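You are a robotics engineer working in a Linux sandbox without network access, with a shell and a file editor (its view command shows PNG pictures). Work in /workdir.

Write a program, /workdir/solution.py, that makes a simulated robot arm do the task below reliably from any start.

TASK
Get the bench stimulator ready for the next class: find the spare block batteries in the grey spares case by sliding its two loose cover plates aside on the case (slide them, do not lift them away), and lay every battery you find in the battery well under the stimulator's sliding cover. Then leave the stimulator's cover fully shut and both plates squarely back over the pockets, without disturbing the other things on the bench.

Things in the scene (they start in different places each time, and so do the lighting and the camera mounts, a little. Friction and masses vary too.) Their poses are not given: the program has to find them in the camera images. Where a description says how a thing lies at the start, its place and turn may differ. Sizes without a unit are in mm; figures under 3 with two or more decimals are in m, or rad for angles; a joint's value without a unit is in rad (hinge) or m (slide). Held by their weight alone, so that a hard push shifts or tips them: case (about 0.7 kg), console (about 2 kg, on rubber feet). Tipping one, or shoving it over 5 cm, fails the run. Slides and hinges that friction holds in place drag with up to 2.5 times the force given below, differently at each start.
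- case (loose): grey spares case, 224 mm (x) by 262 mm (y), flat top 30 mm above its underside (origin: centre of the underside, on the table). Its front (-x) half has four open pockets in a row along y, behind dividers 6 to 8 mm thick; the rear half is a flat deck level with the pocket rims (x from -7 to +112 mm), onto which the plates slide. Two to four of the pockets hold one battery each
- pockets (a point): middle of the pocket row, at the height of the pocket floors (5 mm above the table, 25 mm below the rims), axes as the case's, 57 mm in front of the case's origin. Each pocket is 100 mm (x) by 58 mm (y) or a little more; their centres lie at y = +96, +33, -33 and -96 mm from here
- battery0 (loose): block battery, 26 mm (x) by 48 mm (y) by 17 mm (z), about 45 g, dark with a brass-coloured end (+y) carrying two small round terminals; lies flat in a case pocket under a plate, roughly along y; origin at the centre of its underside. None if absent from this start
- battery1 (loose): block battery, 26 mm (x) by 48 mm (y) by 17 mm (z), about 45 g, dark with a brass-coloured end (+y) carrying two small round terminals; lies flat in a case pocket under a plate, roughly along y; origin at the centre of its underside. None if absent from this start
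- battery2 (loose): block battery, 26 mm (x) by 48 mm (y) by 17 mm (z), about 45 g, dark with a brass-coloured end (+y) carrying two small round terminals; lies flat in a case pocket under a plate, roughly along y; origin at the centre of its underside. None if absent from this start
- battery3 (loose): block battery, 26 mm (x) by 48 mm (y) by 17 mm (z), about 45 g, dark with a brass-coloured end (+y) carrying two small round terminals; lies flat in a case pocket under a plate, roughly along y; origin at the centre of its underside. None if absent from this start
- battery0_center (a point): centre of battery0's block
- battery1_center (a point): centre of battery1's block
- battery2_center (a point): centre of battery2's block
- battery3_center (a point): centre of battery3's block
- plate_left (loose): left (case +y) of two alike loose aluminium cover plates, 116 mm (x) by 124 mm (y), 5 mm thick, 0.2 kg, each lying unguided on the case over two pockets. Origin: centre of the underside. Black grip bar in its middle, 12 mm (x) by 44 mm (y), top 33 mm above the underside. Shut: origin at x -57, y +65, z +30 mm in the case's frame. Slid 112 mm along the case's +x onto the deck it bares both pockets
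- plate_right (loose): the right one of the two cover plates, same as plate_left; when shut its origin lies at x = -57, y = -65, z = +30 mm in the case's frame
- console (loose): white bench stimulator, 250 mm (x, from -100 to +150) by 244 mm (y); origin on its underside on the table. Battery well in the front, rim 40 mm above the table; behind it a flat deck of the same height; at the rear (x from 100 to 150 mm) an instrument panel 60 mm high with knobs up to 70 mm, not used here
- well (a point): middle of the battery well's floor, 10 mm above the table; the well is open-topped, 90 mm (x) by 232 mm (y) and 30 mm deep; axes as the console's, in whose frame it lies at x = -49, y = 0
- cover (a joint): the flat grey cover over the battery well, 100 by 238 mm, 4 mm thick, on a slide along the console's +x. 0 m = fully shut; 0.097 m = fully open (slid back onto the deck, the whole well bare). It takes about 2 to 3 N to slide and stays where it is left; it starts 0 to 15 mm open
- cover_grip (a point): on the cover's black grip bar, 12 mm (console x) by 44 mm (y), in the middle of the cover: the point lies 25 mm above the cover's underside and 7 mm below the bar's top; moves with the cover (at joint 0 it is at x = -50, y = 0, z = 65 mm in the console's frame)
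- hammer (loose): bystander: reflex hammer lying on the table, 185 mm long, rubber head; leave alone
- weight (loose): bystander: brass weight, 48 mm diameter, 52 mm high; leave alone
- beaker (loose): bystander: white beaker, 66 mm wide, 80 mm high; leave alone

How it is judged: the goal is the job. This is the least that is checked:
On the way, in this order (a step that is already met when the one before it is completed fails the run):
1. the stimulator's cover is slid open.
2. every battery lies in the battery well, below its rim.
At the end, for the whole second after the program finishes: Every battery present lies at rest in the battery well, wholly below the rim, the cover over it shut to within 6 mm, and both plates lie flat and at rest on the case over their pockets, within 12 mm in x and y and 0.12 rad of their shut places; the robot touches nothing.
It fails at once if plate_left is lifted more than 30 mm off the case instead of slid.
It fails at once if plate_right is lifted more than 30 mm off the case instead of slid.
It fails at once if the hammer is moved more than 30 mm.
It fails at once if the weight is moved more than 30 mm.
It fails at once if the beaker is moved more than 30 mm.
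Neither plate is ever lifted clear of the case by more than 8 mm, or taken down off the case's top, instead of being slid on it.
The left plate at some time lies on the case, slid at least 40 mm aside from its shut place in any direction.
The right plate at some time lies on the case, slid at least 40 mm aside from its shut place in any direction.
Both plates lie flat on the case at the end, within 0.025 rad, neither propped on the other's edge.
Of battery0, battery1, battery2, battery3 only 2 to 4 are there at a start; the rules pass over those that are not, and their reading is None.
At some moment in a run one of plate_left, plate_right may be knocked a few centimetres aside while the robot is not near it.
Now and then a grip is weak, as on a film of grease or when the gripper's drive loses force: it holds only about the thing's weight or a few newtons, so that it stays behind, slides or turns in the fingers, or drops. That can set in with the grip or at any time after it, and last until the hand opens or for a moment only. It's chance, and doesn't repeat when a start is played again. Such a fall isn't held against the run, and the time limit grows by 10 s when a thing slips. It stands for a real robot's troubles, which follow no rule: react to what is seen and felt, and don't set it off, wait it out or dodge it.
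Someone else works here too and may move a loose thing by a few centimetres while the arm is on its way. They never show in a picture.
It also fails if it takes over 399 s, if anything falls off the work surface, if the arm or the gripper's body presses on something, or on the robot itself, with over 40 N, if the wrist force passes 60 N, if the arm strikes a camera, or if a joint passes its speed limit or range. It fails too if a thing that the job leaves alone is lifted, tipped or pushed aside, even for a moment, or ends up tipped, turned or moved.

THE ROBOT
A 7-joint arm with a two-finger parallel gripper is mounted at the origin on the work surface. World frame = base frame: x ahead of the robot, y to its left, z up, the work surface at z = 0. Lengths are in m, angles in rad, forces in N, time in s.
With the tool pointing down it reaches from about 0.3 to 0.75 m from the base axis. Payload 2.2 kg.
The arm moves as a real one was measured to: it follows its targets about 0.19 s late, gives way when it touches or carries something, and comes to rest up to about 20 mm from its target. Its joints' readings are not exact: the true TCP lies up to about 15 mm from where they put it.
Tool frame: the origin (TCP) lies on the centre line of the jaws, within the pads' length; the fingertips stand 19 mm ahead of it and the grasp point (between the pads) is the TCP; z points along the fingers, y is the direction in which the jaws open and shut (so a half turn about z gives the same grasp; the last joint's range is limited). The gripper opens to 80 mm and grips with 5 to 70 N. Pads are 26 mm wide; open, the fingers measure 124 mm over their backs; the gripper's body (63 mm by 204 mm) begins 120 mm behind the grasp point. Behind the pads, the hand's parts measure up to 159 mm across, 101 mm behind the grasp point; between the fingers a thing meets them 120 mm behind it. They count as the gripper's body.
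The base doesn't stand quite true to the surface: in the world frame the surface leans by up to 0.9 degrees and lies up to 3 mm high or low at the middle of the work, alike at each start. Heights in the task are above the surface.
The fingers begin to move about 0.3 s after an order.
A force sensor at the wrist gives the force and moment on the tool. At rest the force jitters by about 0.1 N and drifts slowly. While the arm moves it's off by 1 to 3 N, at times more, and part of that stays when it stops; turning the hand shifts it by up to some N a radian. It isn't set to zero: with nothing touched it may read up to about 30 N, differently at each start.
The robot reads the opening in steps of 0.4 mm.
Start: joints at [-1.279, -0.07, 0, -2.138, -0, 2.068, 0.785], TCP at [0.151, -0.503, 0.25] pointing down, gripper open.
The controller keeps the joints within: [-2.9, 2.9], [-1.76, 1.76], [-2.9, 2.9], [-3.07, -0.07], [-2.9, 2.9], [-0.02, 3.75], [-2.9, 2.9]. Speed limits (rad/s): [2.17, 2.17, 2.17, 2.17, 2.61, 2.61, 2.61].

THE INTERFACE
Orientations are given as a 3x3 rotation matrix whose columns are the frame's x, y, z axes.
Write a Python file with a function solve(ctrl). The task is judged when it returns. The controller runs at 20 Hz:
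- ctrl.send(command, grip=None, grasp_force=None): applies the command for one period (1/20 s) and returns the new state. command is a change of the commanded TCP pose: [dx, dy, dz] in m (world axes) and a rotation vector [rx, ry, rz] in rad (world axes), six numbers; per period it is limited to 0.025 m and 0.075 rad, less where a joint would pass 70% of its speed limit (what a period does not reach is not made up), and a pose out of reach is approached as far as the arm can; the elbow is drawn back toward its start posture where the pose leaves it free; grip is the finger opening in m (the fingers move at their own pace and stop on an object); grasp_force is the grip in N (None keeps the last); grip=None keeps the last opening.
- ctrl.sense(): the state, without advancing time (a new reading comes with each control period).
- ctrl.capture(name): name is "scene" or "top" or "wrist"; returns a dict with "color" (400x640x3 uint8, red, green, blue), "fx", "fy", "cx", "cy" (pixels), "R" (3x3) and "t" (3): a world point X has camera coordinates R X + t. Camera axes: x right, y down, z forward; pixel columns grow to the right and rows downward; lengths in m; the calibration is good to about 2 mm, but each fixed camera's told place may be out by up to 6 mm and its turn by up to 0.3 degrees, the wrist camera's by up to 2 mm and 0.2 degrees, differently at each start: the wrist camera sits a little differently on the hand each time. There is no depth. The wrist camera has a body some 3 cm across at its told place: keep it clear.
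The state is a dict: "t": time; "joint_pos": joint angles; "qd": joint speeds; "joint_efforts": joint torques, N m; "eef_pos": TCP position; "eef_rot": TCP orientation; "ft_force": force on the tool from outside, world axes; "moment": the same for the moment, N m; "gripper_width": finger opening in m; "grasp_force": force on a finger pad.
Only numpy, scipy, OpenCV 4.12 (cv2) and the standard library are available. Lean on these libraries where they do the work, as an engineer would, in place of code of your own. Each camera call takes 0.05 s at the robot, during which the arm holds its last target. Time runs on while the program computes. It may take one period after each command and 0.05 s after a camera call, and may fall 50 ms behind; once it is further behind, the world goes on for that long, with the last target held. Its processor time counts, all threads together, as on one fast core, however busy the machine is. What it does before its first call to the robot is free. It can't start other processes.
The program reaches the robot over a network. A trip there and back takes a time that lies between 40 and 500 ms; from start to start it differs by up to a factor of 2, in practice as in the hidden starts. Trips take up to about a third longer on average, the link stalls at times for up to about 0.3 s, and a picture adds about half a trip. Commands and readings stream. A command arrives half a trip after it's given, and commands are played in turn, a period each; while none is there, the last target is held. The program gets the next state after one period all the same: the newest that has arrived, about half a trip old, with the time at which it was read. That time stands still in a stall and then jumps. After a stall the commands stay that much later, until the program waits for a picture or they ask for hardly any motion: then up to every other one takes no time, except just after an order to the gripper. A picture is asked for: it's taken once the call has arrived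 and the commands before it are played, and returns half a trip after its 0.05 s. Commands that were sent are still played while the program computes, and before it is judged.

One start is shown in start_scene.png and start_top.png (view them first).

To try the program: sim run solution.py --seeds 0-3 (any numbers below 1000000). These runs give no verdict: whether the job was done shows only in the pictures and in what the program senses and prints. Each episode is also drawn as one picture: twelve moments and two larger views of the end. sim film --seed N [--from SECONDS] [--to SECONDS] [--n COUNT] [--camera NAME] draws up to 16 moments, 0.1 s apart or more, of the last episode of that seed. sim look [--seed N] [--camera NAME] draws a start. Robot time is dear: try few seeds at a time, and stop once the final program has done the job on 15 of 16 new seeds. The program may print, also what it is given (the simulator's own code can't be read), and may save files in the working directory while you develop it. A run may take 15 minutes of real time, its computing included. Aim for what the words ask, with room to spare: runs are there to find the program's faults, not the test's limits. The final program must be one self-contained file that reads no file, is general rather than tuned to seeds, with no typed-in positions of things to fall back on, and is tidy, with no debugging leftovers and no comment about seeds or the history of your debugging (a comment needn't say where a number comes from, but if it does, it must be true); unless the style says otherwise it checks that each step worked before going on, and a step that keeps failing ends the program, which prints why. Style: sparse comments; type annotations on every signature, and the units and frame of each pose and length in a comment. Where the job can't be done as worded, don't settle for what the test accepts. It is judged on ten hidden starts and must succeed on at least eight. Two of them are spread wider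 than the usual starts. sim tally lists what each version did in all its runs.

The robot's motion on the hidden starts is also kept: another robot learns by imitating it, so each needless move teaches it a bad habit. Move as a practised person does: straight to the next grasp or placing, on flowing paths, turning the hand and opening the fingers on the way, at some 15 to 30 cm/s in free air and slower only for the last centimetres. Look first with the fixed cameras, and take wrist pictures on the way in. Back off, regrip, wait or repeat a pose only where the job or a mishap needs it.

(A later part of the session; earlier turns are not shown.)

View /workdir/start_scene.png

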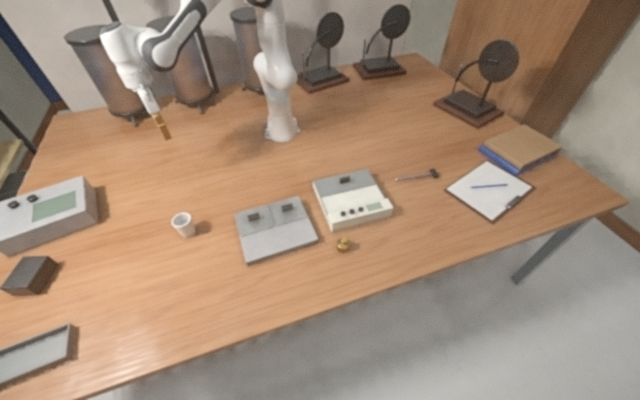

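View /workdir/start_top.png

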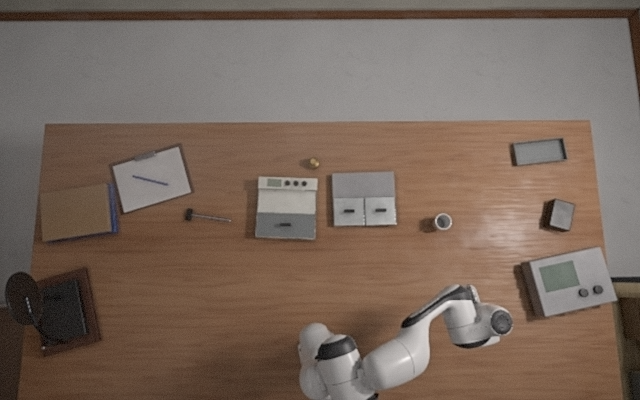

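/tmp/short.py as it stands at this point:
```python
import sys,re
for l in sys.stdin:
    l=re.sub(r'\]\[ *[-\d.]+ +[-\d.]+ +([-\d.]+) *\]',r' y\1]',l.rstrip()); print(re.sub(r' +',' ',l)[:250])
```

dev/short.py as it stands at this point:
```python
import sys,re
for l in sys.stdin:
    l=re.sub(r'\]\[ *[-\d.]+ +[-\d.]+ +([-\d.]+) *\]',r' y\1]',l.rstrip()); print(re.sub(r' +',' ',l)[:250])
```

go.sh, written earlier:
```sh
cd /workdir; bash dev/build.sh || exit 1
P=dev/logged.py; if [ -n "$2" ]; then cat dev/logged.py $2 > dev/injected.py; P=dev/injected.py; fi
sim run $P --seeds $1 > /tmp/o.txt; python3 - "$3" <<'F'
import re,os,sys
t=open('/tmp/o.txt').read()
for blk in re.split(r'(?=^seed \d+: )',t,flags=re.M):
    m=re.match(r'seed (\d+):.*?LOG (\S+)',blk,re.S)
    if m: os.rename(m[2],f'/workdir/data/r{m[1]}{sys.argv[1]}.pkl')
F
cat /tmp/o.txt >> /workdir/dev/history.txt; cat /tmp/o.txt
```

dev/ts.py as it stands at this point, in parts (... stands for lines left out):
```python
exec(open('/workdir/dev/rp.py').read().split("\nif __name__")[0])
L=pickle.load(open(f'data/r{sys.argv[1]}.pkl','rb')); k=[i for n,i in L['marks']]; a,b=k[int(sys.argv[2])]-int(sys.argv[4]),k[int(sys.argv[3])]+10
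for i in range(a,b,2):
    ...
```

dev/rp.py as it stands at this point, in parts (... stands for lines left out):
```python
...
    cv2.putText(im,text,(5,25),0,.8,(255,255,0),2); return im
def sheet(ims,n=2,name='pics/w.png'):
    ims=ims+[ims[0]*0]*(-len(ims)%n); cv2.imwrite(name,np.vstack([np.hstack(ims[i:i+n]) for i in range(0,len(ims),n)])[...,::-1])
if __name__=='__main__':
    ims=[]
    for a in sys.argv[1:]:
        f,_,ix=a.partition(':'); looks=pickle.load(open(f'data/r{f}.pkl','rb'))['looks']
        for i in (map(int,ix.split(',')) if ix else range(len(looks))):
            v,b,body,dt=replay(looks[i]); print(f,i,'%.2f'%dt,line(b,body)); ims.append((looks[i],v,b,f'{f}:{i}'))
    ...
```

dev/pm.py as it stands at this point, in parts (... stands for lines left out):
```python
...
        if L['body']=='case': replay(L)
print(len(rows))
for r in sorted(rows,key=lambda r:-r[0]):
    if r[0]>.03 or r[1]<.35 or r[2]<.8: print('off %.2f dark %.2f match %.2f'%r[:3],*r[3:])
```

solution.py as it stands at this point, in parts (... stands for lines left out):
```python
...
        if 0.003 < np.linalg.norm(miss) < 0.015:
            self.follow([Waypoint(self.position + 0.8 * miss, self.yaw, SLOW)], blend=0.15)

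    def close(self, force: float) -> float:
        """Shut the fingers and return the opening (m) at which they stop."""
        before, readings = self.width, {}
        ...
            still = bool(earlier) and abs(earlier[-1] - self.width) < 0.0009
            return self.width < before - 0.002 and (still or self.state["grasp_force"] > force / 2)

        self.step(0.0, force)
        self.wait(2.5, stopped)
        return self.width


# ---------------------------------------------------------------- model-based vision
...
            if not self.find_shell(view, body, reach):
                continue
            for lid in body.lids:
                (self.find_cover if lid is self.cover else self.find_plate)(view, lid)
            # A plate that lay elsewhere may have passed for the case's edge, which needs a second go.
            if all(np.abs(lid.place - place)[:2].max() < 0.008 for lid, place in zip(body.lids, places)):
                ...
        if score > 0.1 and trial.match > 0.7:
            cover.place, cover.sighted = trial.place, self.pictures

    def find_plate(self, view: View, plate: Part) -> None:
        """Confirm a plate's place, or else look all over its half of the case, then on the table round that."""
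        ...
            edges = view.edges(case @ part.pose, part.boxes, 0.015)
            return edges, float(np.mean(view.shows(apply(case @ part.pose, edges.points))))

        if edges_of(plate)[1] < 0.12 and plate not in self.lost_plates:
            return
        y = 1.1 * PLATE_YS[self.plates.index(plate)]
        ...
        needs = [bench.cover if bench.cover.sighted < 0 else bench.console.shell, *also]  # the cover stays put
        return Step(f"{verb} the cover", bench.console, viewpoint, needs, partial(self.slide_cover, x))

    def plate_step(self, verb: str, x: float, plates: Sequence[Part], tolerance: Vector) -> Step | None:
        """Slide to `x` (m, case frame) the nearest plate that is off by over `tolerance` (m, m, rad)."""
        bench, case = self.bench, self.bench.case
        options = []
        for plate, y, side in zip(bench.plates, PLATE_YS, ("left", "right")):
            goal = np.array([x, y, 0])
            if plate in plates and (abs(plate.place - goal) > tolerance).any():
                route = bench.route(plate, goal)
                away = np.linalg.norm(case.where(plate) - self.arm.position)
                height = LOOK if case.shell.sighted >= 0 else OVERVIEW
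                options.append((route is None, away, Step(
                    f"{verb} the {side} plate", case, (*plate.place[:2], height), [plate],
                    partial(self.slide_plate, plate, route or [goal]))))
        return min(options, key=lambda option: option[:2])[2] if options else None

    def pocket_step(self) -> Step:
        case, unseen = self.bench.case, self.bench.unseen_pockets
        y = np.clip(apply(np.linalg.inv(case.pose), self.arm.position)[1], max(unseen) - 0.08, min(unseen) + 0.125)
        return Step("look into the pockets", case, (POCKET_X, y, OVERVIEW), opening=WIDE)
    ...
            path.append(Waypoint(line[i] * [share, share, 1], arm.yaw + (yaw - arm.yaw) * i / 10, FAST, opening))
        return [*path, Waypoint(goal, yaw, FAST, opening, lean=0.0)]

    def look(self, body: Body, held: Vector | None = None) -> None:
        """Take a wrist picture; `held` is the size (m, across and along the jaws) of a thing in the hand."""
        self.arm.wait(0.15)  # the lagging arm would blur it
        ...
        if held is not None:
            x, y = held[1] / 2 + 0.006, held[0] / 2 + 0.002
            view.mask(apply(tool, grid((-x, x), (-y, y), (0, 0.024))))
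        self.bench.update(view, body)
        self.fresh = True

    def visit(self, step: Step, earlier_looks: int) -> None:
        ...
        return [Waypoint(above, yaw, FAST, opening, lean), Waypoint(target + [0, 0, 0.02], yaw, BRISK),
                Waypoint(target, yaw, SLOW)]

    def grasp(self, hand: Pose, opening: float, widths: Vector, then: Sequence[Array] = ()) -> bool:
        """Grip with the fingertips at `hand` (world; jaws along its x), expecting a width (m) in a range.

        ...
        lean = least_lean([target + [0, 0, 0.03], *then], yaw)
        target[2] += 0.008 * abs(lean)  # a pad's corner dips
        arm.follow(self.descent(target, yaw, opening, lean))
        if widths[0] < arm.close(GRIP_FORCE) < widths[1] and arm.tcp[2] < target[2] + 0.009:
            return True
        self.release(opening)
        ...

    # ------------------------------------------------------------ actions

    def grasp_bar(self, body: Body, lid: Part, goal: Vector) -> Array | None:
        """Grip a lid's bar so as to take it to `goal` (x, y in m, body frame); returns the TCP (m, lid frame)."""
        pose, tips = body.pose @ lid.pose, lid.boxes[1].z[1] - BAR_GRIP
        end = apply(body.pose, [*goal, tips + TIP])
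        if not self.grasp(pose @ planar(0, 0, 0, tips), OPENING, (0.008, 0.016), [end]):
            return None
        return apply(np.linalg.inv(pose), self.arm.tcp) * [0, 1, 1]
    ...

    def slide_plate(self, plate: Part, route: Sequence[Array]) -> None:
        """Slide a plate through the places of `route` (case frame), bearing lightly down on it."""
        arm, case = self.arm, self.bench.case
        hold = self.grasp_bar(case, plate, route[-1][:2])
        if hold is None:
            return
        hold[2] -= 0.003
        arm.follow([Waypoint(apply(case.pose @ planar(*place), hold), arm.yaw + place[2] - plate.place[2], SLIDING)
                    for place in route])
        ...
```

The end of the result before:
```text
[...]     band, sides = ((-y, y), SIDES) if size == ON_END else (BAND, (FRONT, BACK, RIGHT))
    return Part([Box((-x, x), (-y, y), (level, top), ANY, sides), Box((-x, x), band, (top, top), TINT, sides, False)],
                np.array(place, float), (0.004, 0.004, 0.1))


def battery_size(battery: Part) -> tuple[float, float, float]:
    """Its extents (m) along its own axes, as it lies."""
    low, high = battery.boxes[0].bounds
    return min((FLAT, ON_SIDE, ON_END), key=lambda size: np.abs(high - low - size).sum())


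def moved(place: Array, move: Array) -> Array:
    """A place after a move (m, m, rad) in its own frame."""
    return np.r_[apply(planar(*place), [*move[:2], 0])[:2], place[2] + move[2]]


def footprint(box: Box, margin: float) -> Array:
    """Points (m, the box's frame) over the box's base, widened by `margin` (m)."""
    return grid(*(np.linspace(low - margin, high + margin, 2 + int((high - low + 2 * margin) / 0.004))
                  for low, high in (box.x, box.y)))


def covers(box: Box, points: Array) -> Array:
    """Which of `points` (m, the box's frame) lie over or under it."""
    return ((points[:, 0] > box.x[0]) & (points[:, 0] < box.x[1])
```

```bash
cd /workdir && md5sum solution.py && sim run solution.py --seeds 100-103 | tee -a dev/final.txt
```

```text
e1d95f1f0c1772adb1eef207f301aacb  solution.py
seed 100: ran (62.39 s, 0.98 s of it while the program computed)
  peaks (forces smoothed over 0.04 s; joint_speed as a share of its limit): {'wrist_N': 6.45, 'joint_speed': 0.38}; upsets: ['plate_right knocked at 7.9 s']
  printed:
    Done: the batteries are in the well, the cover and both plates are shut.
seed 101: ran (63.38 s, 0.35 s of it while the program computed)
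  peaks (forces smoothed over 0.04 s; joint_speed as a share of its limit): {'wrist_N': 7.54, 'joint_speed': 0.5}; upsets: ['plate_left knocked at 29.5 s']
  printed:
    Done: the batteries are in the well, the cover and both plates are shut.
seed 102: ran (43.8 s, 1.39 s of it while the program computed)
  peaks (forces smoothed over 0.04 s; joint_speed as a share of its limit): {'wrist_N': 5.71, 'joint_speed': 0.35}; upsets: ['console was moved 26 mm at 2.9 s', 'plate_right knocked at 16.4 s']
  printed:
    Stopped: cannot see well enough to find a plate
seed 103: ran (72.66 s, 0.71 s of it while the program computed)
  peaks (forces smoothed over 0.04 s; joint_speed as a share of its limit): {'wrist_N': 7.71, 'joint_speed': 0.52}; upsets: ['console was moved 18 mm at 3.5 s', 'plate_right knocked at 22.6 s']
  printed:
    Done: the batteries are in the well, the cover and both plates are shut.
seed 100 drawn, picture: /workdir/pics/film_59_100.png
seed 101 drawn, picture: /workdir/pics/film_59_101.png
seed 102 drawn, picture: /workdir/pics/film_59_102.png
seed 103 drawn, picture: /workdir/pics/film_59_103.png
4 run
```

View /workdir/pics/film_59_102.png

```bash
cd /workdir && sim film --seed 102 --from 15 --to 36 --n 16 --camera wrist
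```

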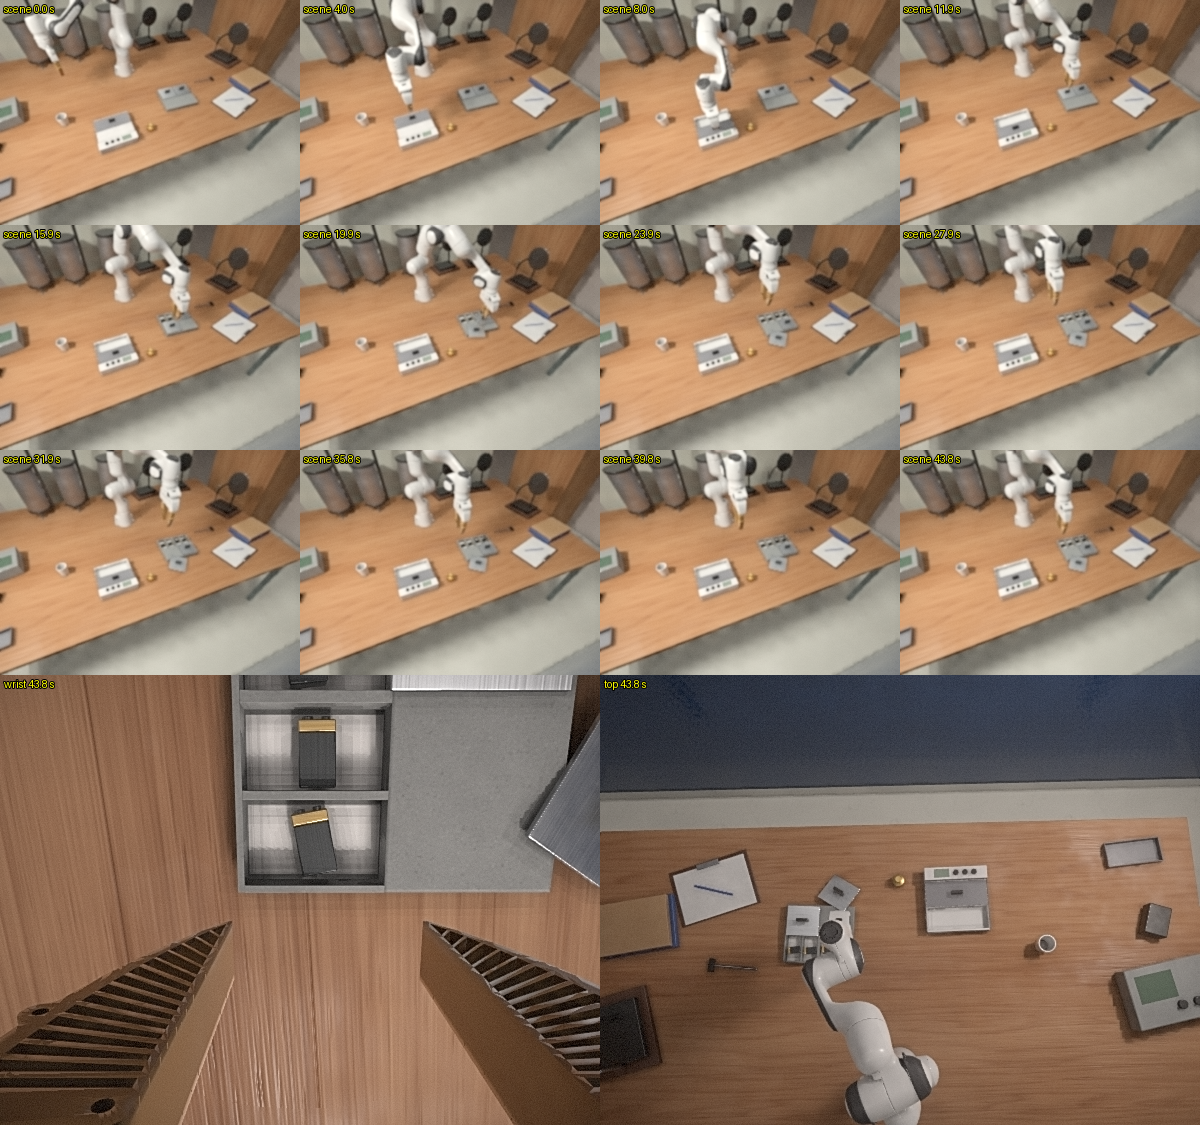

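```text
picture: /workdir/pics/part_1_102.png
```

```bash
cd /workdir && cp pics/part_1_102.png pics/w1.png; sim film --seed 102 --from 16.2 --to 23.7 --n 16 --camera top
```

View /workdir/pics/w1.png

```text
picture: /workdir/pics/part_2_102.png
```

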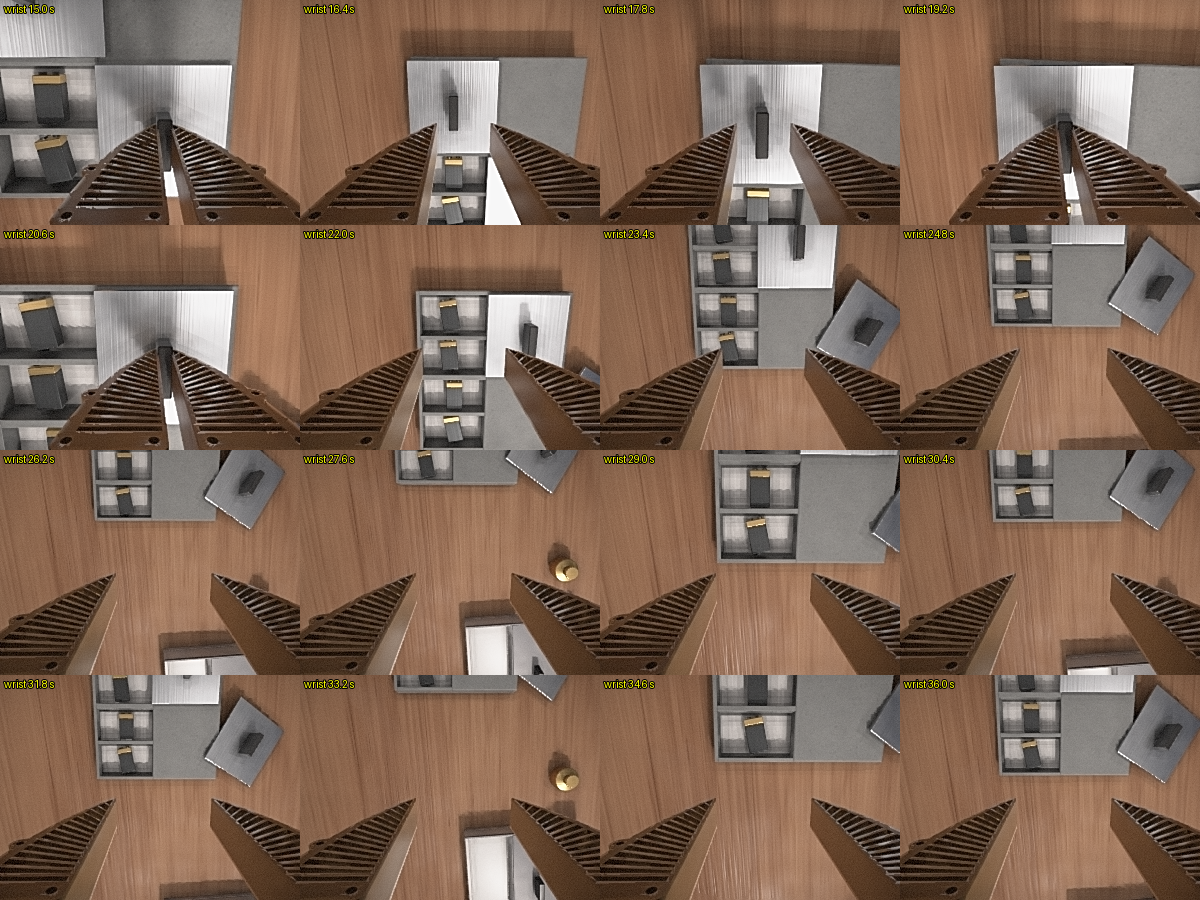

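View /workdir/pics/part_2_102.png

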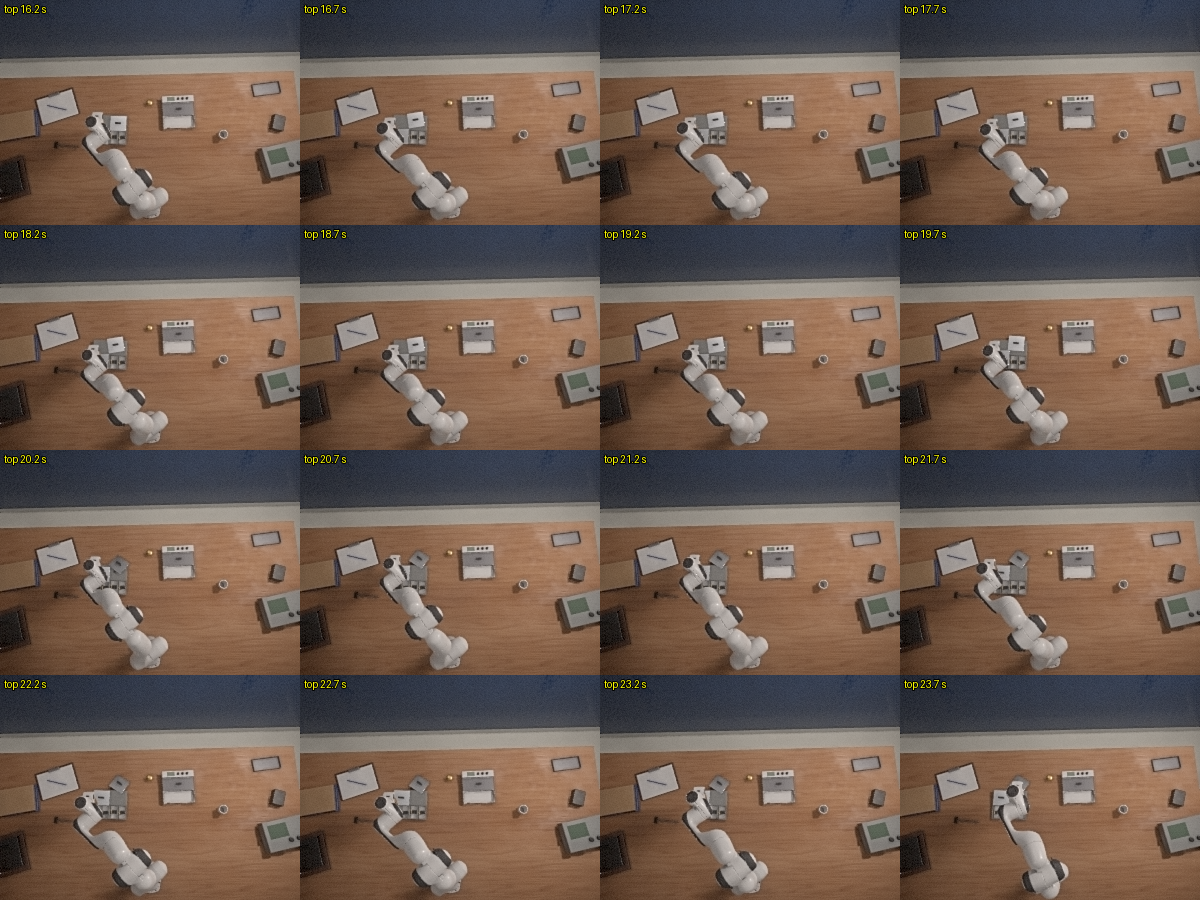

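```bash
cd /workdir && export OMP_NUM_THREADS=1 && python3 - <<'E'
exec(open('/workdir/dev/rp.py').read().split("\nif __name__")[0])
for f,T,k,pl in (('12',16.4,0,(.049,.065)),('8',19.3,1,(.053,-.065)),('10',24.0,0,(.053,.065)),('11',25.3,1,(.053,-.065)),('6',22.5,0,(.053,.065)),('19d',12.3,1,(-.057,-.065)),('21d',43.1,0,(.05,.065)),('17d',40.3,1,(.05,-.065))):
    L=pickle.load(open(f'data/r{f}.pkl','rb')); P=apply(L['looks'][1]['post']['poses'][0],[*pl,.03]); S=[s[2] for s in L['steps']]+[l['state'] for l in L['looks']]; S.sort(key=lambda s:s['t'])
    t=np.array([s['t'] for s in S]); X=np.array([kinematics(s['joint_pos']+JOINT_ZERO)[0][:3,3] for s in S])-P
    print(f,[('%.0f/%.0f'%(1e3*np.interp(T+d,t,np.linalg.norm(X,axis=1)),1e3*np.interp(T+d,t,np.linalg.norm(X[:,:2],axis=1)))) for d in (-.4,-.2,-.1,0,.1,.3)],[round(l['state']['t']-T,2) for l in L['looks'] if abs(l['state']['t']-T)<1])
E
python3 dev/rp.py 12:2 22d:2 22d:10 23d:2 23d:15 22d:9 | python3 dev/short.py
```

View /workdir/pics/w.png

```text
12 ['102/33', '142/87', '159/105', '176/124', '193/143', '222/173'] [0.27]
8 ['141/131', '162/134', '177/138', '192/146', '208/154', '238/169'] [0.32]
10 ['133/106', '163/134', '185/159', '209/186', '234/212', '286/266'] []
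11 ['139/107', '156/122', '173/141', '193/163', '215/186', '262/234'] [0.89]
6 ['132/49', '171/84', '191/102', '200/111', '199/113', '199/114'] [-0.06]
19d ['298/257', '256/202', '245/186', '240/178', '235/170', '224/153'] [0.47]
21d ['153/142', '178/156', '197/176', '222/203', '248/230', '300/285'] []
17d ['200/200', '200/199', '200/200', '200/200', '201/199', '207/194'] []
12 2 0.12 case [ 639. -238.5 -0.9 y-101.3]0.62 [49. 65. 0.]0.00? [-58.6 -66.2 -2.2]0.00 | [ -49.2 34.6 -169.5]0.92@5-22
22d 2 0.10 case [ 647.8 -207.6 0.2 y45.]1.00 [49. 65. 0.]0.00? [-56.4 -66.7 1. ]0.00 | [-63.4 32.6 69.1]1.00@5-22
22d 10 0.06 case [ 648.4 -207.7 0.3 y44.3]1.00 [-57. 65. 0.]0.00? [ 47.5 -63.7 3.3]0.00 |
23d 2 0.18 case [474.6 244.3 4. y-118.8]1.00 [-57. 65. -13.1]0.00 [ 49. -65. 0.]0.00? | [-67.9 -33.3 59.9]1.00@5-22 [-52.5 -95.8 102.8]1.00@5-22
23d 15 0.11 case [473. 244.3 4.6 y-119.2]1.00 [51.6 64.9 -0.7]0.00 [-57. -65. 0.]0.00? |
22d 9 0.13 case [ 648.4 -207.5 0.3 y44.3]1.00 [47.8 65.4 1.2]0.00 [ 47. -63.6 -2.3]0.00? |
```

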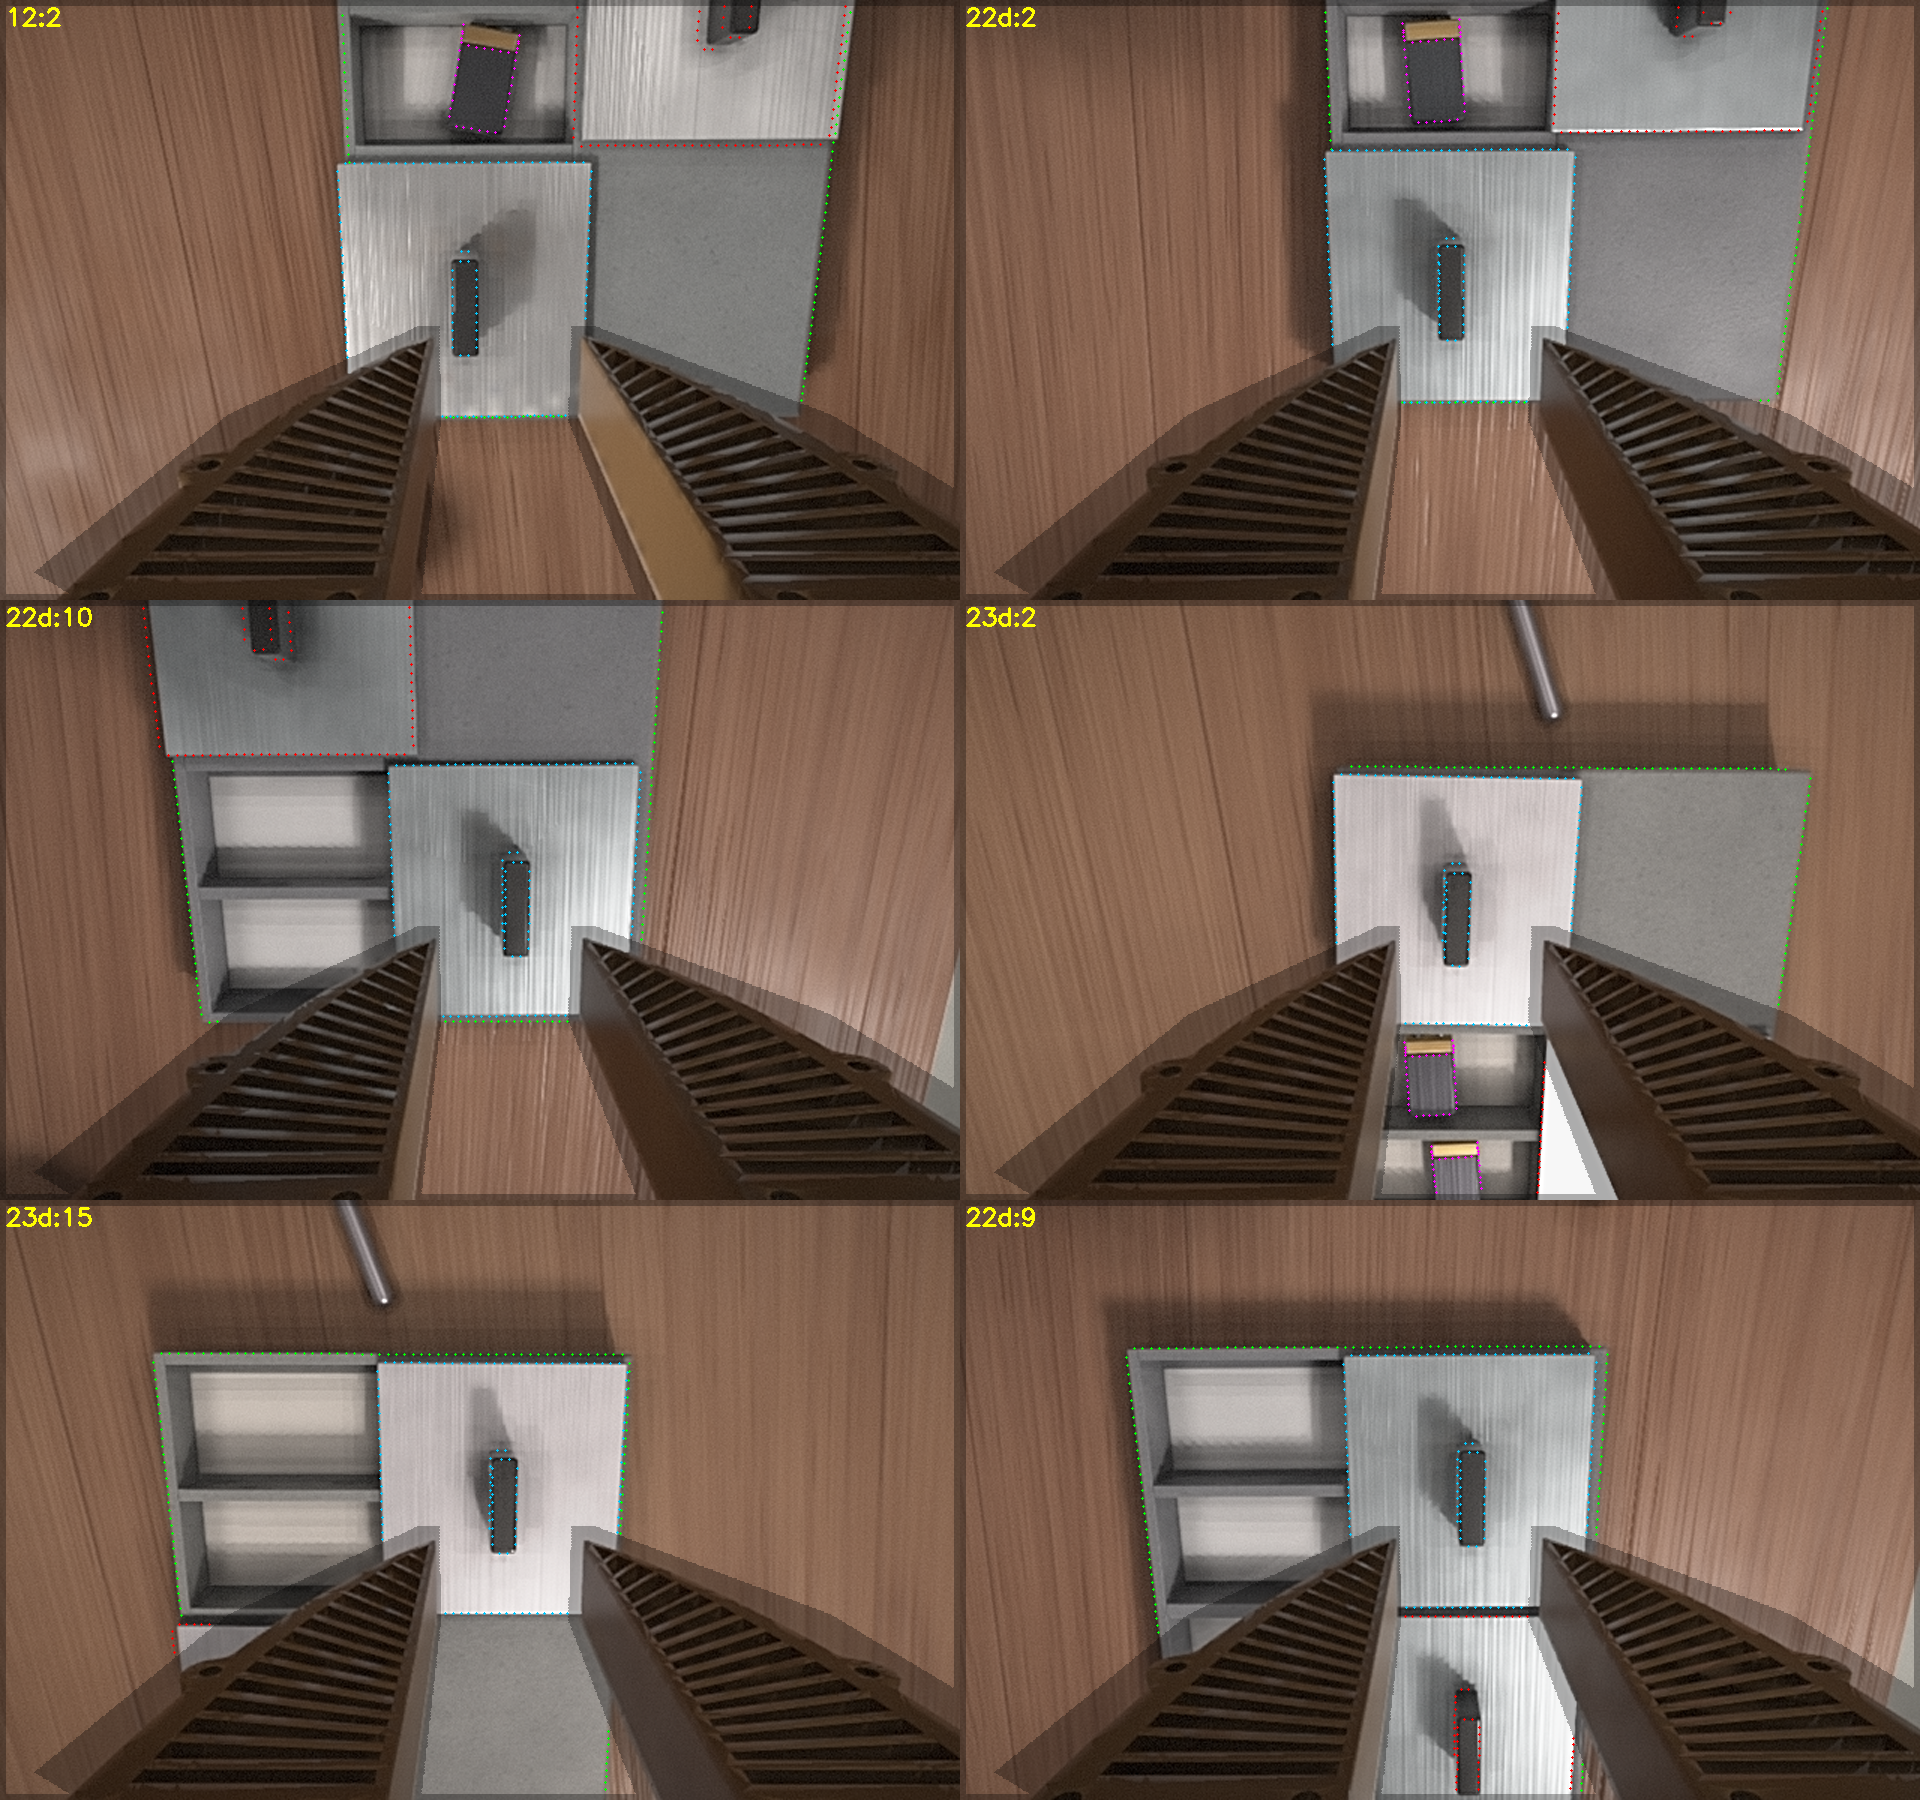

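```bash
cd /workdir && export OMP_NUM_THREADS=1 && python3 - <<'E'
exec(open('dev/ed.py').read())
sub(A,"def close(self, force: float) -> float:","def close(self, force: float, meanwhile: Callable[[], None] | None = None) -> float:")
sub(A,"        self.step(0.0, force)\n","        self.step(0.0, force)\n        if meanwhile:\n            meanwhile()\n")
sub(B,"if edges_of(plate)[1] < 0.12 and","if edges_of(plate)[1] <= 0.1 and")
between(J,"    def plate_step(","    def pocket_step(",'''    def plate_step(self, verb: str, x: float, plates: Sequence[Part], tolerance: Vector) -> Step | None:
        """Slide to `x` (m, case frame) a plate that is off by over `tolerance` (m, m, rad).

        The left one goes first if its way is free: the wrist camera still sees it from the right one.
        """
        bench, case = self.bench, self.bench.case
        height = LOOK if case.shell.sighted >= 0 else OVERVIEW
        options = []
        for plate, y, side in zip(bench.plates, PLATE_YS, ("left", "right")):
            goal = np.array([x, y, 0])
            if plate in plates and (abs(plate.place - goal) > tolerance).any():
                route = bench.route(plate, goal)
                options.append((route is None, Step(f"{verb} the {side} plate", case, (*plate.place[:2], height),
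                                                    [plate], partial(self.slide_plate, plate, route or [goal]))))
        return min(options, key=lambda option: option[0])[1] if options else None

''')
sub(J,'''    def look(self, body: Body, held: Vector | None = None) -> None:''','''    def picture(self, held: Vector | None = None) -> View:''')
sub(J,'''        self.bench.update(view, body)
''','''        return view

    def look(self, body: Body, held: Vector | None = None) -> None:
        self.bench.update(self.picture(held), body)
''')
sub(J,"widths: Vector, then: Sequence[Array] = ()) -> bool:","widths: Vector, then: Sequence[Array] = (),\n              meanwhile: Callable[[], None] | None = None) -> bool:")
sub(J,"arm.close(GRIP_FORCE)","arm.close(GRIP_FORCE, meanwhile)")
sub(J,"lid: Part, goal: Vector) -> Array | None:","lid: Part, goal: Vector,\n                  meanwhile: Callable[[], None] | None = None) -> Array | None:")
sub(J,"(0.008, 0.016), [end])","(0.008, 0.016), [end], meanwhile)")
sub(J,'''        arm, case = self.arm, self.bench.case
        hold = self.grasp_bar(case, plate, route[-1][:2])
        if hold is None:
            return
''','''        arm, bench, case, left = self.arm, self.bench, self.bench.case, self.bench.plates[0]
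        left_place = left.place

        def check_left() -> None:
            """If it was knocked into this one's way since the last look, it could be pushed off the case."""
            if left is not plate and left.sighted != bench.pictures:
                bench.find_plate(self.picture(), left)

        hold = self.grasp_bar(case, plate, route[-1][:2], check_left)
        if hold is None:
            return
        if bench.lost_plates[left] or np.abs(left.place - left_place)[:2].max() > 0.01:
            self.release(OPENING)
            return
''')
E
cat >> dev/hooks.py <<'E'
@_wrap(Bench,'find_plate')
def _(o,s,v,p):
    o(s,v,p)
    if v.eye[2]<.26:
        e=v.edges(s.case.pose@p.pose,p.boxes,.015); LOG.setdefault('low',[]).append((J[0].ctrl.last,v.clear))
        t=Part(PLATE,p.place,p.play); v.fit(s.case.pose,[t],np.zeros(6))
        print('   confirm',mm(p.place),'lost',s.lost_plates[p],'share %.2f'%v.shows(apply(s.case.pose@p.pose,e.points)).mean(),'match %.2f'%t.match,mm(t.place))
E
bash dev/go.sh 12,102,8 | python3 dev/short.py | cut -c1-170; awk 'length>120{print FILENAME":"FNR": "length}' src/*.py
```

```text
seed 12: ran (98.72 s, 0.63 s of it while the program computed)
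 peaks (forces smoothed over 0.04 s; joint_speed as a share of its limit): {'wrist_N': 5.85, 'joint_speed': 0.56}; upsets: ['plate_left knocked at 16.8 s']
 printed:
 4.8 look0 console [584. 349.3 6.2 y-119.]0.99 [-37.9 0. 0. ]0.00 |
 6.9 grasp err[ 1.7 1.7 -2.2] w10.6 F[ 2.6 10.8 -2. ] True
 8.7 release err[-4.1 0.6 0.4] w10.6 F[-1.9 12.6 -2. ]
 11.6 look1 case [ 638.4 -237.5 -0.8 y-100.8]1.00 [-54. 63.1 -9.8]0.00 [-57.8 -66.9 -5.9]0.00 |
 13.7 grasp err[ 1.2 -0.4 0.2] w10.3 F[ 3.2 12.7 -2.9] True
 15.3 release err[-1.5 1.4 3.3] w10.3 F[ 3.4 12.6 -1.8]
 17.2 look2 case [ 638.5 -238.1 -0.7 y-100.6]0.62 [49. 65. 0.]0.00? [-58.5 -66.5 -2.3]0.00 | [ -48.9 34.4 -171.2]1.00@5-22 LOST
 18.6 look3 case [ 638.2 -237.8 -0.7 y-100.7]0.67 [183.4 78.6 -7. ]0.00 [-58.5 -67.1 0.5]0.00 | [ -48.8 33.3 -166.8]1.00@5-22 [-49.2 94.7 79.7]0.92@5-22 FALLEN
 20.1 look4 case [ 638.3 -237.2 -0.7 y-100.5]0.66 [184. 78.7 -5.9]0.00 [-58.5 -67.1 0.5]0.00? | [ -49.3 33.1 -176.1]1.00@5-22 [-50. 94.4 57.6]0.92@5-22 FALLEN
 23.2 grasp err[ 0.4 -0.7 -1.4] w41.8 lean0.25 F[ 3.3 12.3 -2.8] True
 27.6 release err[ 7.4 -3.2 1. ] w41.8 lean0.25 F[ 2.9 12.7 -0.3]
 30.1 look5 case [ 638.4 -237.6 -0.7 y-100.3]0.55 [49. 65. 0.]0.00? [-58.2 -66.9 -0.3]0.00 | [ -48.6 33.9 -170.4]1.00@5-22 [-50. 94.4 57.6]0.92?@5-22
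 confirm [49. 65. 0.] lost 0 share 0.13 match 0.71 [49.4 62.7 -7. ]
 32.0 grasp err[ 0.5 -0.6 -0.5] w10.6 F[ 3.9 12.5 -2.9] True
 33.7 release err[-3.1 1.8 3.3] w10.3 F[ 3.6 13.3 -1.3]
 35.5 look6 case [ 637.4 -238.8 -0.6 y-100.]1.00 [57.2 63.4 -0.4]0.00 [ 48.6 -63.8 -4.8]0.00 | [ -48. 34.7 -171.1]1.00@5-22 [-50. 94.4 57.6]0.92?@5-22 [-48.2 -32.8 -38.9]
 37.9 grasp err[-1. -1.5 -1.4] w24.1 F[ 3.7 12.4 -3. ] True
 42.0 look7 console [584.3 350.6 6.2 y-119.]0.90 [47. 0. 0.]0.00? |
 43.6 release err[ 1.4 0.9 -0.7] w24.1 F[ 3.8 12.4 -1.3]
 47.1 look8 case [ 636.9 -238.2 -0.6 y-99.9]1.00 [58. 63.4 -1. ]0.00 [ 48.6 -63.8 -4.8]0.00? | [ -47.4 34.4 -179.1]1.00@5-22 [-47.8 95.9 44.6]1.00@5-22 [-48. -33.3 -36.3]
 49.1 grasp err[-0.7 -0.1 0.2] w24.1 F[ 3.7 12.6 -2.5] True
 52.4 look9 console [584.2 349.4 6.2 y-119.2]0.99 [48.7 0. 0. ]0.00 | [-47.6 86.9 1.3]1.00@10-27
 54.1 release err[ 0.6 0.9 -0.7] w24.1 F[ 4. 12.6 -3.5]
 57.6 look10 case [ 636.8 -237.5 -0.5 y-100.]0.75 [58.3 62.5 -4.3]0.00 [ 48.6 -63.8 -4.8]0.00? | [ -47.3 33.9 -167.2]1.00@5-22 [-47.5 -33.5 -44.4]1.00@5-22
 59.6 grasp err[-0.3 0.3 0.2] w23.7 F[ 3.9 12.5 -2.2] True
 62.9 look11 console [584.3 349.4 6.2 y-119.2]1.00 [48.7 0. 0. ]0.00 | [-47.6 86.9 1.3]1.00?@10-27 [-48.6 28.8 2.8]1.00@10-27
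 64.6 release err[ 0.5 0.5 -0.2] w23.7 F[ 3.8 12.5 -3.7]
 68.0 look12 case [ 636.8 -238.2 -0.5 y-99.8]0.94 [58.2 63.3 -3.1]0.00 [ 49.7 -63.8 -2.5]0.00 | [-47.5 -32.9 -40.9]1.00@5-22
 70.1 grasp err[ 0. 0.1 -0.1] w24.4 F[ 3.5 12.9 -2.7] True
 73.5 look13 console [584.3 349.3 6.1 y-119.2]1.00 [48.6 0. 0. ]0.00 | [-47.6 86.9 1.3]1.00?@10-27 [-48.7 28.6 6.4]1.00@10-27 [-48.7 -28. 3.2]1.00@10-27
 75.2 release err[-0.2 0.1 -0.4] w24.4 F[ 3.7 12.4 -3.5]
 76.9 look14 console [584.3 349.2 6.1 y-119.1]1.00 [48.7 0. 0. ]0.00 | [-47.6 86.9 1.3]1.00?@10-27 [-48.7 28.6 6.4]1.00?@10-27 [-48.6 -27.8 5.3]1.00@10-27 [-49.3 -83.7 0.
 79.2 grasp err[-1.9 -0.7 -0.7] w10.3 F[ 4.2 12.5 -3.7] True
 81.3 release err[ 6.3 -0.6 -0.3] w10.3 F[ 8.6 11. -4.6]
 84.5 look15 case [ 636.2 -237.3 -0.4 y-99.7]0.94 [58.8 62.6 -1.3]0.00 [ 50.5 -64.9 -7.5]0.00 |
 86.4 grasp err[ 1.9 -0.6 -1. ] w10.6 F[ 3.6 12.7 -3.3] True
 88.9 release err[ 6.3 -2.2 2.4] w10.3 F[ 4.4 12.7 -2.1]
 90.8 look16 case [ 636.6 -238.2 -0.3 y-99.9]0.87 [-57. 65. 0.]0.00? [ 49.9 -63.8 -2.7]0.00 |
 confirm [-57. 65. 0.] lost 0 share 0.15 match 1.00 [-56.3 66. 2.3]
 92.8 grasp err[ 0.7 -3.4 -1.4] w10.6 F[ 3.4 12.6 -3.5] True
 95.2 release err[ 5.3 -4.5 2.4] w10.6 F[ 3.9 11.9 -2. ]
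 96.8 look17 case [ 637.7 -238.2 -0.2 y-99.9]1.00 [-57.4 65.4 -2. ]0.00 [-57.4 -65.9 -4.7]0.00 |
 Done: the batteries are in the well, the cover and both plates are shut.
 LOG /workdir/data/run_13474_1799224858.pkl
seed 102: ran (84.86 s, 0.42 s of it while the program computed)
 peaks (forces smoothed over 0.04 s; joint_speed as a share of its limit): {'wrist_N': 6.89, 'joint_speed': 0.34}; upsets: ['console was moved 26 mm at 2.8 s', 'plate_rig
 printed:
 3.7 look0 console [ 599.1 -239.2 -2.1 y17.3]1.00 [-43.8 0. 0. ]0.00 |
 5.8 grasp err[ 0.2 -0.9 -0.9] w10.6 F[ 8.6 -6.5 1.5] True
 7.8 release err[-4.6 0.1 0.5] w10.6 F[ 4.5 -7.2 -0.3]
 11.4 look1 case [503. 298.2 4.4 y-61.1]1.00 [-56. 69.9 35.6]0.00 [-35.9 -54.8 34.6]0.00 |
 14.0 grasp err[0.9 0.2 1.3] w10.3 F[10. -7.6 -1.7] True
 15.5 release err[-2.7 -1.1 3.1] w10.3 F[ 9.9 -7.8 -0.6]
 17.5 look2 case [503. 298. 4.4 y-61.1]1.00 [-56. 69.9 32.9]0.00 [ 49. -65. 0.]0.00? | [-56. -32.9 -5.4]1.00@5-22 [-55.9 -94.1 234.2]1.00@5-22
 19.4 grasp err[1.2 1.1 0.8] w11.0 F[10.8 -7.1 -1.4] True
 21.1 release err[-1. -0.4 3.2] w10.3 F[ 9.7 -8.1 -0.5]
 22.8 look3 case [502.9 298. 4.4 y-61.5]1.00 [48.1 64.6 1. ]0.00 [ 49. -65. 0.]0.00? | [-55.1 -33.1 14.1]1.00@5-22 [-55.9 -94.3 223.5]1.00@5-22 [-63.3 96. 156.4]1.00@5-22
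 24.9 grasp err[-0.2 1.1 0.6] w24.4 F[10.4 -7.9 -1.4] True
 28.3 look4 console [ 599. -238.6 -2.1 y17.1]0.94 [47. 0. 0.]0.00? |
 30.1 release err[-1.3 0.2 1.5] w23.7 F[10. -7.6 -0.3]
 32.8 look5 case [502.6 298.2 4.3 y-61.7]1.00 [48.1 64.6 1. ]0.00? [ 48.9 -64.5 -1.5]0.00 | [-55.2 -33.8 13.1]1.00@5-22 [-56.3 -95.1 221.9]1.00@5-22 [-63.9 34.3 84.1]1.00
 34.8 grasp err[-1. -0.8 1.9] w23.7 F[10.2 -7.6 -1.4] True
 37.8 look6 console [ 599.1 -239. -2.1 y17.2]1.00 [47.8 0. 0. ]0.00 | [-50.3 85.2 5.9]1.00@10-27
 39.5 release err[-1.2 0.2 1.9] w23.7 F[ 9.8 -7.5 -0.2]
 42.8 look7 case [502.6 298.3 4.2 y-61.9]1.00 [48.2 64.5 3.2]0.00 [ 48.9 -64.5 -1.5]0.00? | [-55.4 -33.6 13.2]1.00@5-22 [-63.6 33. 96.7]1.00@5-22
 44.8 grasp err[-0.5 -0.7 1.3] w23.7 F[ 9.9 -7.9 -0.8] True
 48.1 look8 console [ 599.1 -238.8 -2.1 y17.4]1.00 [47.8 0. 0. ]0.00 | [-50.3 85.2 5.9]1.00?@10-27 [-50.3 27.7 -10.4]1.00@10-27
 49.8 release err[-0.9 0.1 1.9] w23.7 F[ 9.8 -7.8 -0.3]
 53.5 look9 case [502.7 298.5 4.2 y-62.3]1.00 [48.1 64.3 1.9]0.00 [ 48.9 -64.5 -1.5]0.00? | [-63.9 33.8 84.1]1.00@5-22
 55.5 grasp err[-0.2 -0.5 0.6] w24.4 F[ 9.9 -7.7 -1. ] True
 59.4 look10 console [ 599. -238.8 -2.1 y17.5]1.00 [47.8 0. 0. ]0.00 | [-50.3 85.2 5.9]1.00?@10-27 [-50.3 27.7 -10.4]1.00?@10-27 [-50. -28.5 2.6]1.00@10-27
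 61.1 release err[-0.7 0. 1.8] w23.7 F[ 9.8 -7.6 -0.2]
 62.7 look11 console [ 599. -239.1 -2.1 y17.8]1.00 [47.9 0. 0. ]0.00 | [-50.3 85.2 5.9]1.00?@10-27 [-50.3 27.7 -10.4]1.00?@10-27 [-49.9 -28.7 6. ]1.00@10-27 [-49.5 -83.8 
 65.0 grasp err[-0.7 1.9 -1.7] w10.6 F[ 9. -7.8 -2.1] True
 67.2 release err[ 6.3 -0. -0.5] w10.6 F[15.8 -6.3 -4.1]
 70.5 look12 case [503.4 298.4 4.1 y-62.9]1.00 [48.5 64.5 2.3]0.00 [ 48.9 -64.5 -1.5]0.00? |
 72.5 grasp err[ 1.7 1.3 -0.2] w10.3 F[10. -8.1 -0.8] True
 74.9 release err[5.2 5.5 2.6] w10.3 F[10.3 -7.1 -0.7]
 76.8 look13 case [503.3 298.2 4. y-62.6]1.00 [-57. 65. 0.]0.00? [ 49.3 -64.8 2.6]0.00 |
 confirm [-57. 65. 0.] lost 0 share 0.15 match 0.84 [-58.7 65.4 -0.7]
 78.9 grasp err[1.5 0.6 0.8] w10.3 F[ 9.4 -7.5 -1.9] True
 81.3 release err[4.4 3.2 2.7] w10.3 F[10.5 -7.5 -1.6]
 82.9 look14 case [502.9 298.2 4. y-62.6]1.00 [-54.5 65.2 4. ]0.00 [-55.3 -62.7 -3.4]0.00 |
 Done: the batteries are in the well, the cover and both plates are shut.
 LOG /workdir/data/run_13473_1799224827.pkl
seed 8: ran (77.35 s, 0.54 s of it while the program computed)
 peaks (forces smoothed over 0.04 s; joint_speed as a share of its limit): {'wrist_N': 9.02, 'joint_speed': 0.42}; upsets: ['console was moved 16 mm at 3.1 s', 'plate_rig
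 printed:
 3.4 look0 console [ 467.5 -158.5 0.6 y-41.3]1.00 [-41.6 0. 0. ]0.00 |
 5.5 grasp err[-0.1 -0.7 1.5] w10.3 F[0.2 1.3 8. ] True
 7.3 release err[-4.4 0.1 0.2] w10.3 F[-4.7 2. 9.1]
 9.9 look1 case [500.5 220. 3.6 y81.]1.00 [-56.4 64.2 -5.8]0.00 [-58.2 -64.9 -6.6]0.00 |
 12.1 grasp err[0.9 0.2 0.8] w10.3 F[0.2 1.1 9.1] True
 13.7 release err[-0.3 -1. 3.3] w10.3 F[-0.2 1.2 9. ]
 15.6 look2 case [500.3 219.4 3.7 y81.5]1.00 [49. 65. 0.]0.00? [-58.1 -64.8 -4.8]0.00 | [ -64.4 33.4 -191.5]0.96@5-22
 confirm [49. 65. 0.] lost 0 share 0.13 match 1.00 [50. 64.9 0.7]
 17.4 grasp err[ 0.8 -1.8 1.8] w10.3 F[0.1 1.2 8.3] True
 19.1 release err[ 0.2 -0.1 3.2] w10.3 F[-0.2 1.1 8.8]
 20.8 look3 case [499.8 219.4 3.8 y81.4]1.00 [50.5 77.5 20.5]0.00 [ 49. -65. 0.]0.00? | [ -64. 33.4 -197.3]1.00@5-22 [-55.2 95.7 170.3]1.00@5-22 [-63.1 -33.5 51.2]1.00@5-
 22.5 look4 case [499.8 218.8 3.8 y81.5]1.00 [50.5 77.5 20.5]0.00? [ 54.6 -43.9 25.7]0.00 | [ -64. 33.4 -197.3]1.00?@5-22 [-55.2 95.7 170.3]1.00?@5-22 [-62.5 -34. 45.1]1.
 24.9 grasp err[-1.1 -1.2 1.7] w24.1 F[0.5 1.2 8.2] True
 26.9 look5 console [ 467.2 -157.5 0.5 y-41.4]0.94 [47. 0. 0.]0.00? |
 28.6 release err[-2.7 1. 1.7] w24.1 F[0.5 1.2 7.8]
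 30.7 look6 case [499.8 218.7 3.9 y81.4]1.00 [50.8 81.6 27.1]0.00 [ 54.2 -43.7 23.5]0.00 | [ -63.7 34.4 -193.9]1.00@5-22 [-55.2 95.7 170.3]1.00?@5-22 [-63. -32.5 46.9]1.0
 32.6 grasp err[-1.2 -1. 1.7] w24.1 F[0.1 1.4 8.4] True
 35.0 look7 console [ 467.2 -158.4 0.5 y-41.9]1.00 [47.4 0. 0. ]0.00 | [-52.2 86.9 1.1]1.00@10-27
 36.6 release err[-2.7 1.3 1.3] w24.1 F[0.5 1.2 7.6]
 39.3 look8 case [499.6 219.6 4. y81.1]1.00 [50.7 80.4 25.4]0.00 [ 54.2 -43.7 23.5]0.00? | [ -63.8 33.7 -193.7]1.00@5-22 [-55. 96.2 175.6]1.00@5-22
 41.3 grasp err[-0.2 -0.5 1. ] w24.1 F[0.2 1. 9.2] True
 44.2 look9 console [ 467.3 -158.5 0.5 y-41.9]1.00 [47.4 0. 0. ]0.00 | [-52.2 86.9 1.1]1.00?@10-27 [-52.4 29.3 3.4]1.00@10-27
 45.9 release err[-2.9 1.7 0.8] w24.1 F[0.4 1.1 7.9]
 48.9 look10 case [499.6 219.2 4. y81.3]1.00 [50.4 80.9 21.3]0.00 [ 54.2 -43.7 23.5]0.00? | [-55.1 96.4 165.9]1.00@5-22
 50.8 grasp err[-0.4 -0.6 0.7] w24.1 F[ 0.2 1. 10.4] True
 54.0 look11 console [ 467.5 -158.7 0.5 y-41.9]1.00 [47.4 0. 0. ]0.00 | [-52.2 86.9 1.1]1.00?@10-27 [-52.4 29.3 3.4]1.00?@10-27 [-52.4 -26.4 1.9]1.00@10-27
 55.6 release err[-2.6 1.6 0.3] w24.1 F[0.2 1.1 8.7]
 57.3 look12 console [ 467.5 -158.6 0.5 y-41.6]1.00 [47.5 0. 0. ]0.00 | [-52.2 86.9 1.1]1.00?@10-27 [-52.4 29.3 3.4]1.00?@10-27 [-52.6 -26.7 -6.9]1.00@10-27 [-52.1 -82.6 
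 59.4 grasp err[-0. 2.9 0.3] w11.0 F[2.3 1.8 6.7] True
 61.5 release err[ 5.6 -0.1 -0.2] w10.3 F[7.2 0.9 2.5]
 63.9 look13 case [500.2 219.3 4. y81.2]1.00 [50.8 80.8 30.3]0.00 [ 54.5 -42.9 20.7]0.00 |
 65.8 grasp err[ 1. 0.2 -0.4] w10.3 F[0.2 1.2 9.2] True
 68.1 release err[4.4 1.2 2.8] w10.3 F[0.9 1.3 7.7]
 69.9 look14 case [500. 219.7 4. y81.2]1.00 [50.8 80.5 24.7]0.00 [-57. -65. 0.]0.00? |
 71.8 grasp err[1.4 1.1 0.2] w11.0 F[1.2 1.4 8.2] True
 74.1 release err[4.3 3.2 2.7] w10.3 F[0.9 1.5 8.3]
 75.6 look15 case [500.2 219.7 4.1 y81.4]1.00 [-55.9 65.3 -2.3]0.00 [-56. -65.6 -3.5]0.00 |
 Done: the batteries are in the well, the cover and both plates are shut.
 LOG /workdir/data/run_13477_1799224820.pkl
seed 8 drawn, picture: /workdir/pics/film_62_8.png
seed 12 drawn, picture: /workdir/pics/film_62_12.png
seed 102 drawn, picture: /workdir/pics/film_62_102.png
3 run
```

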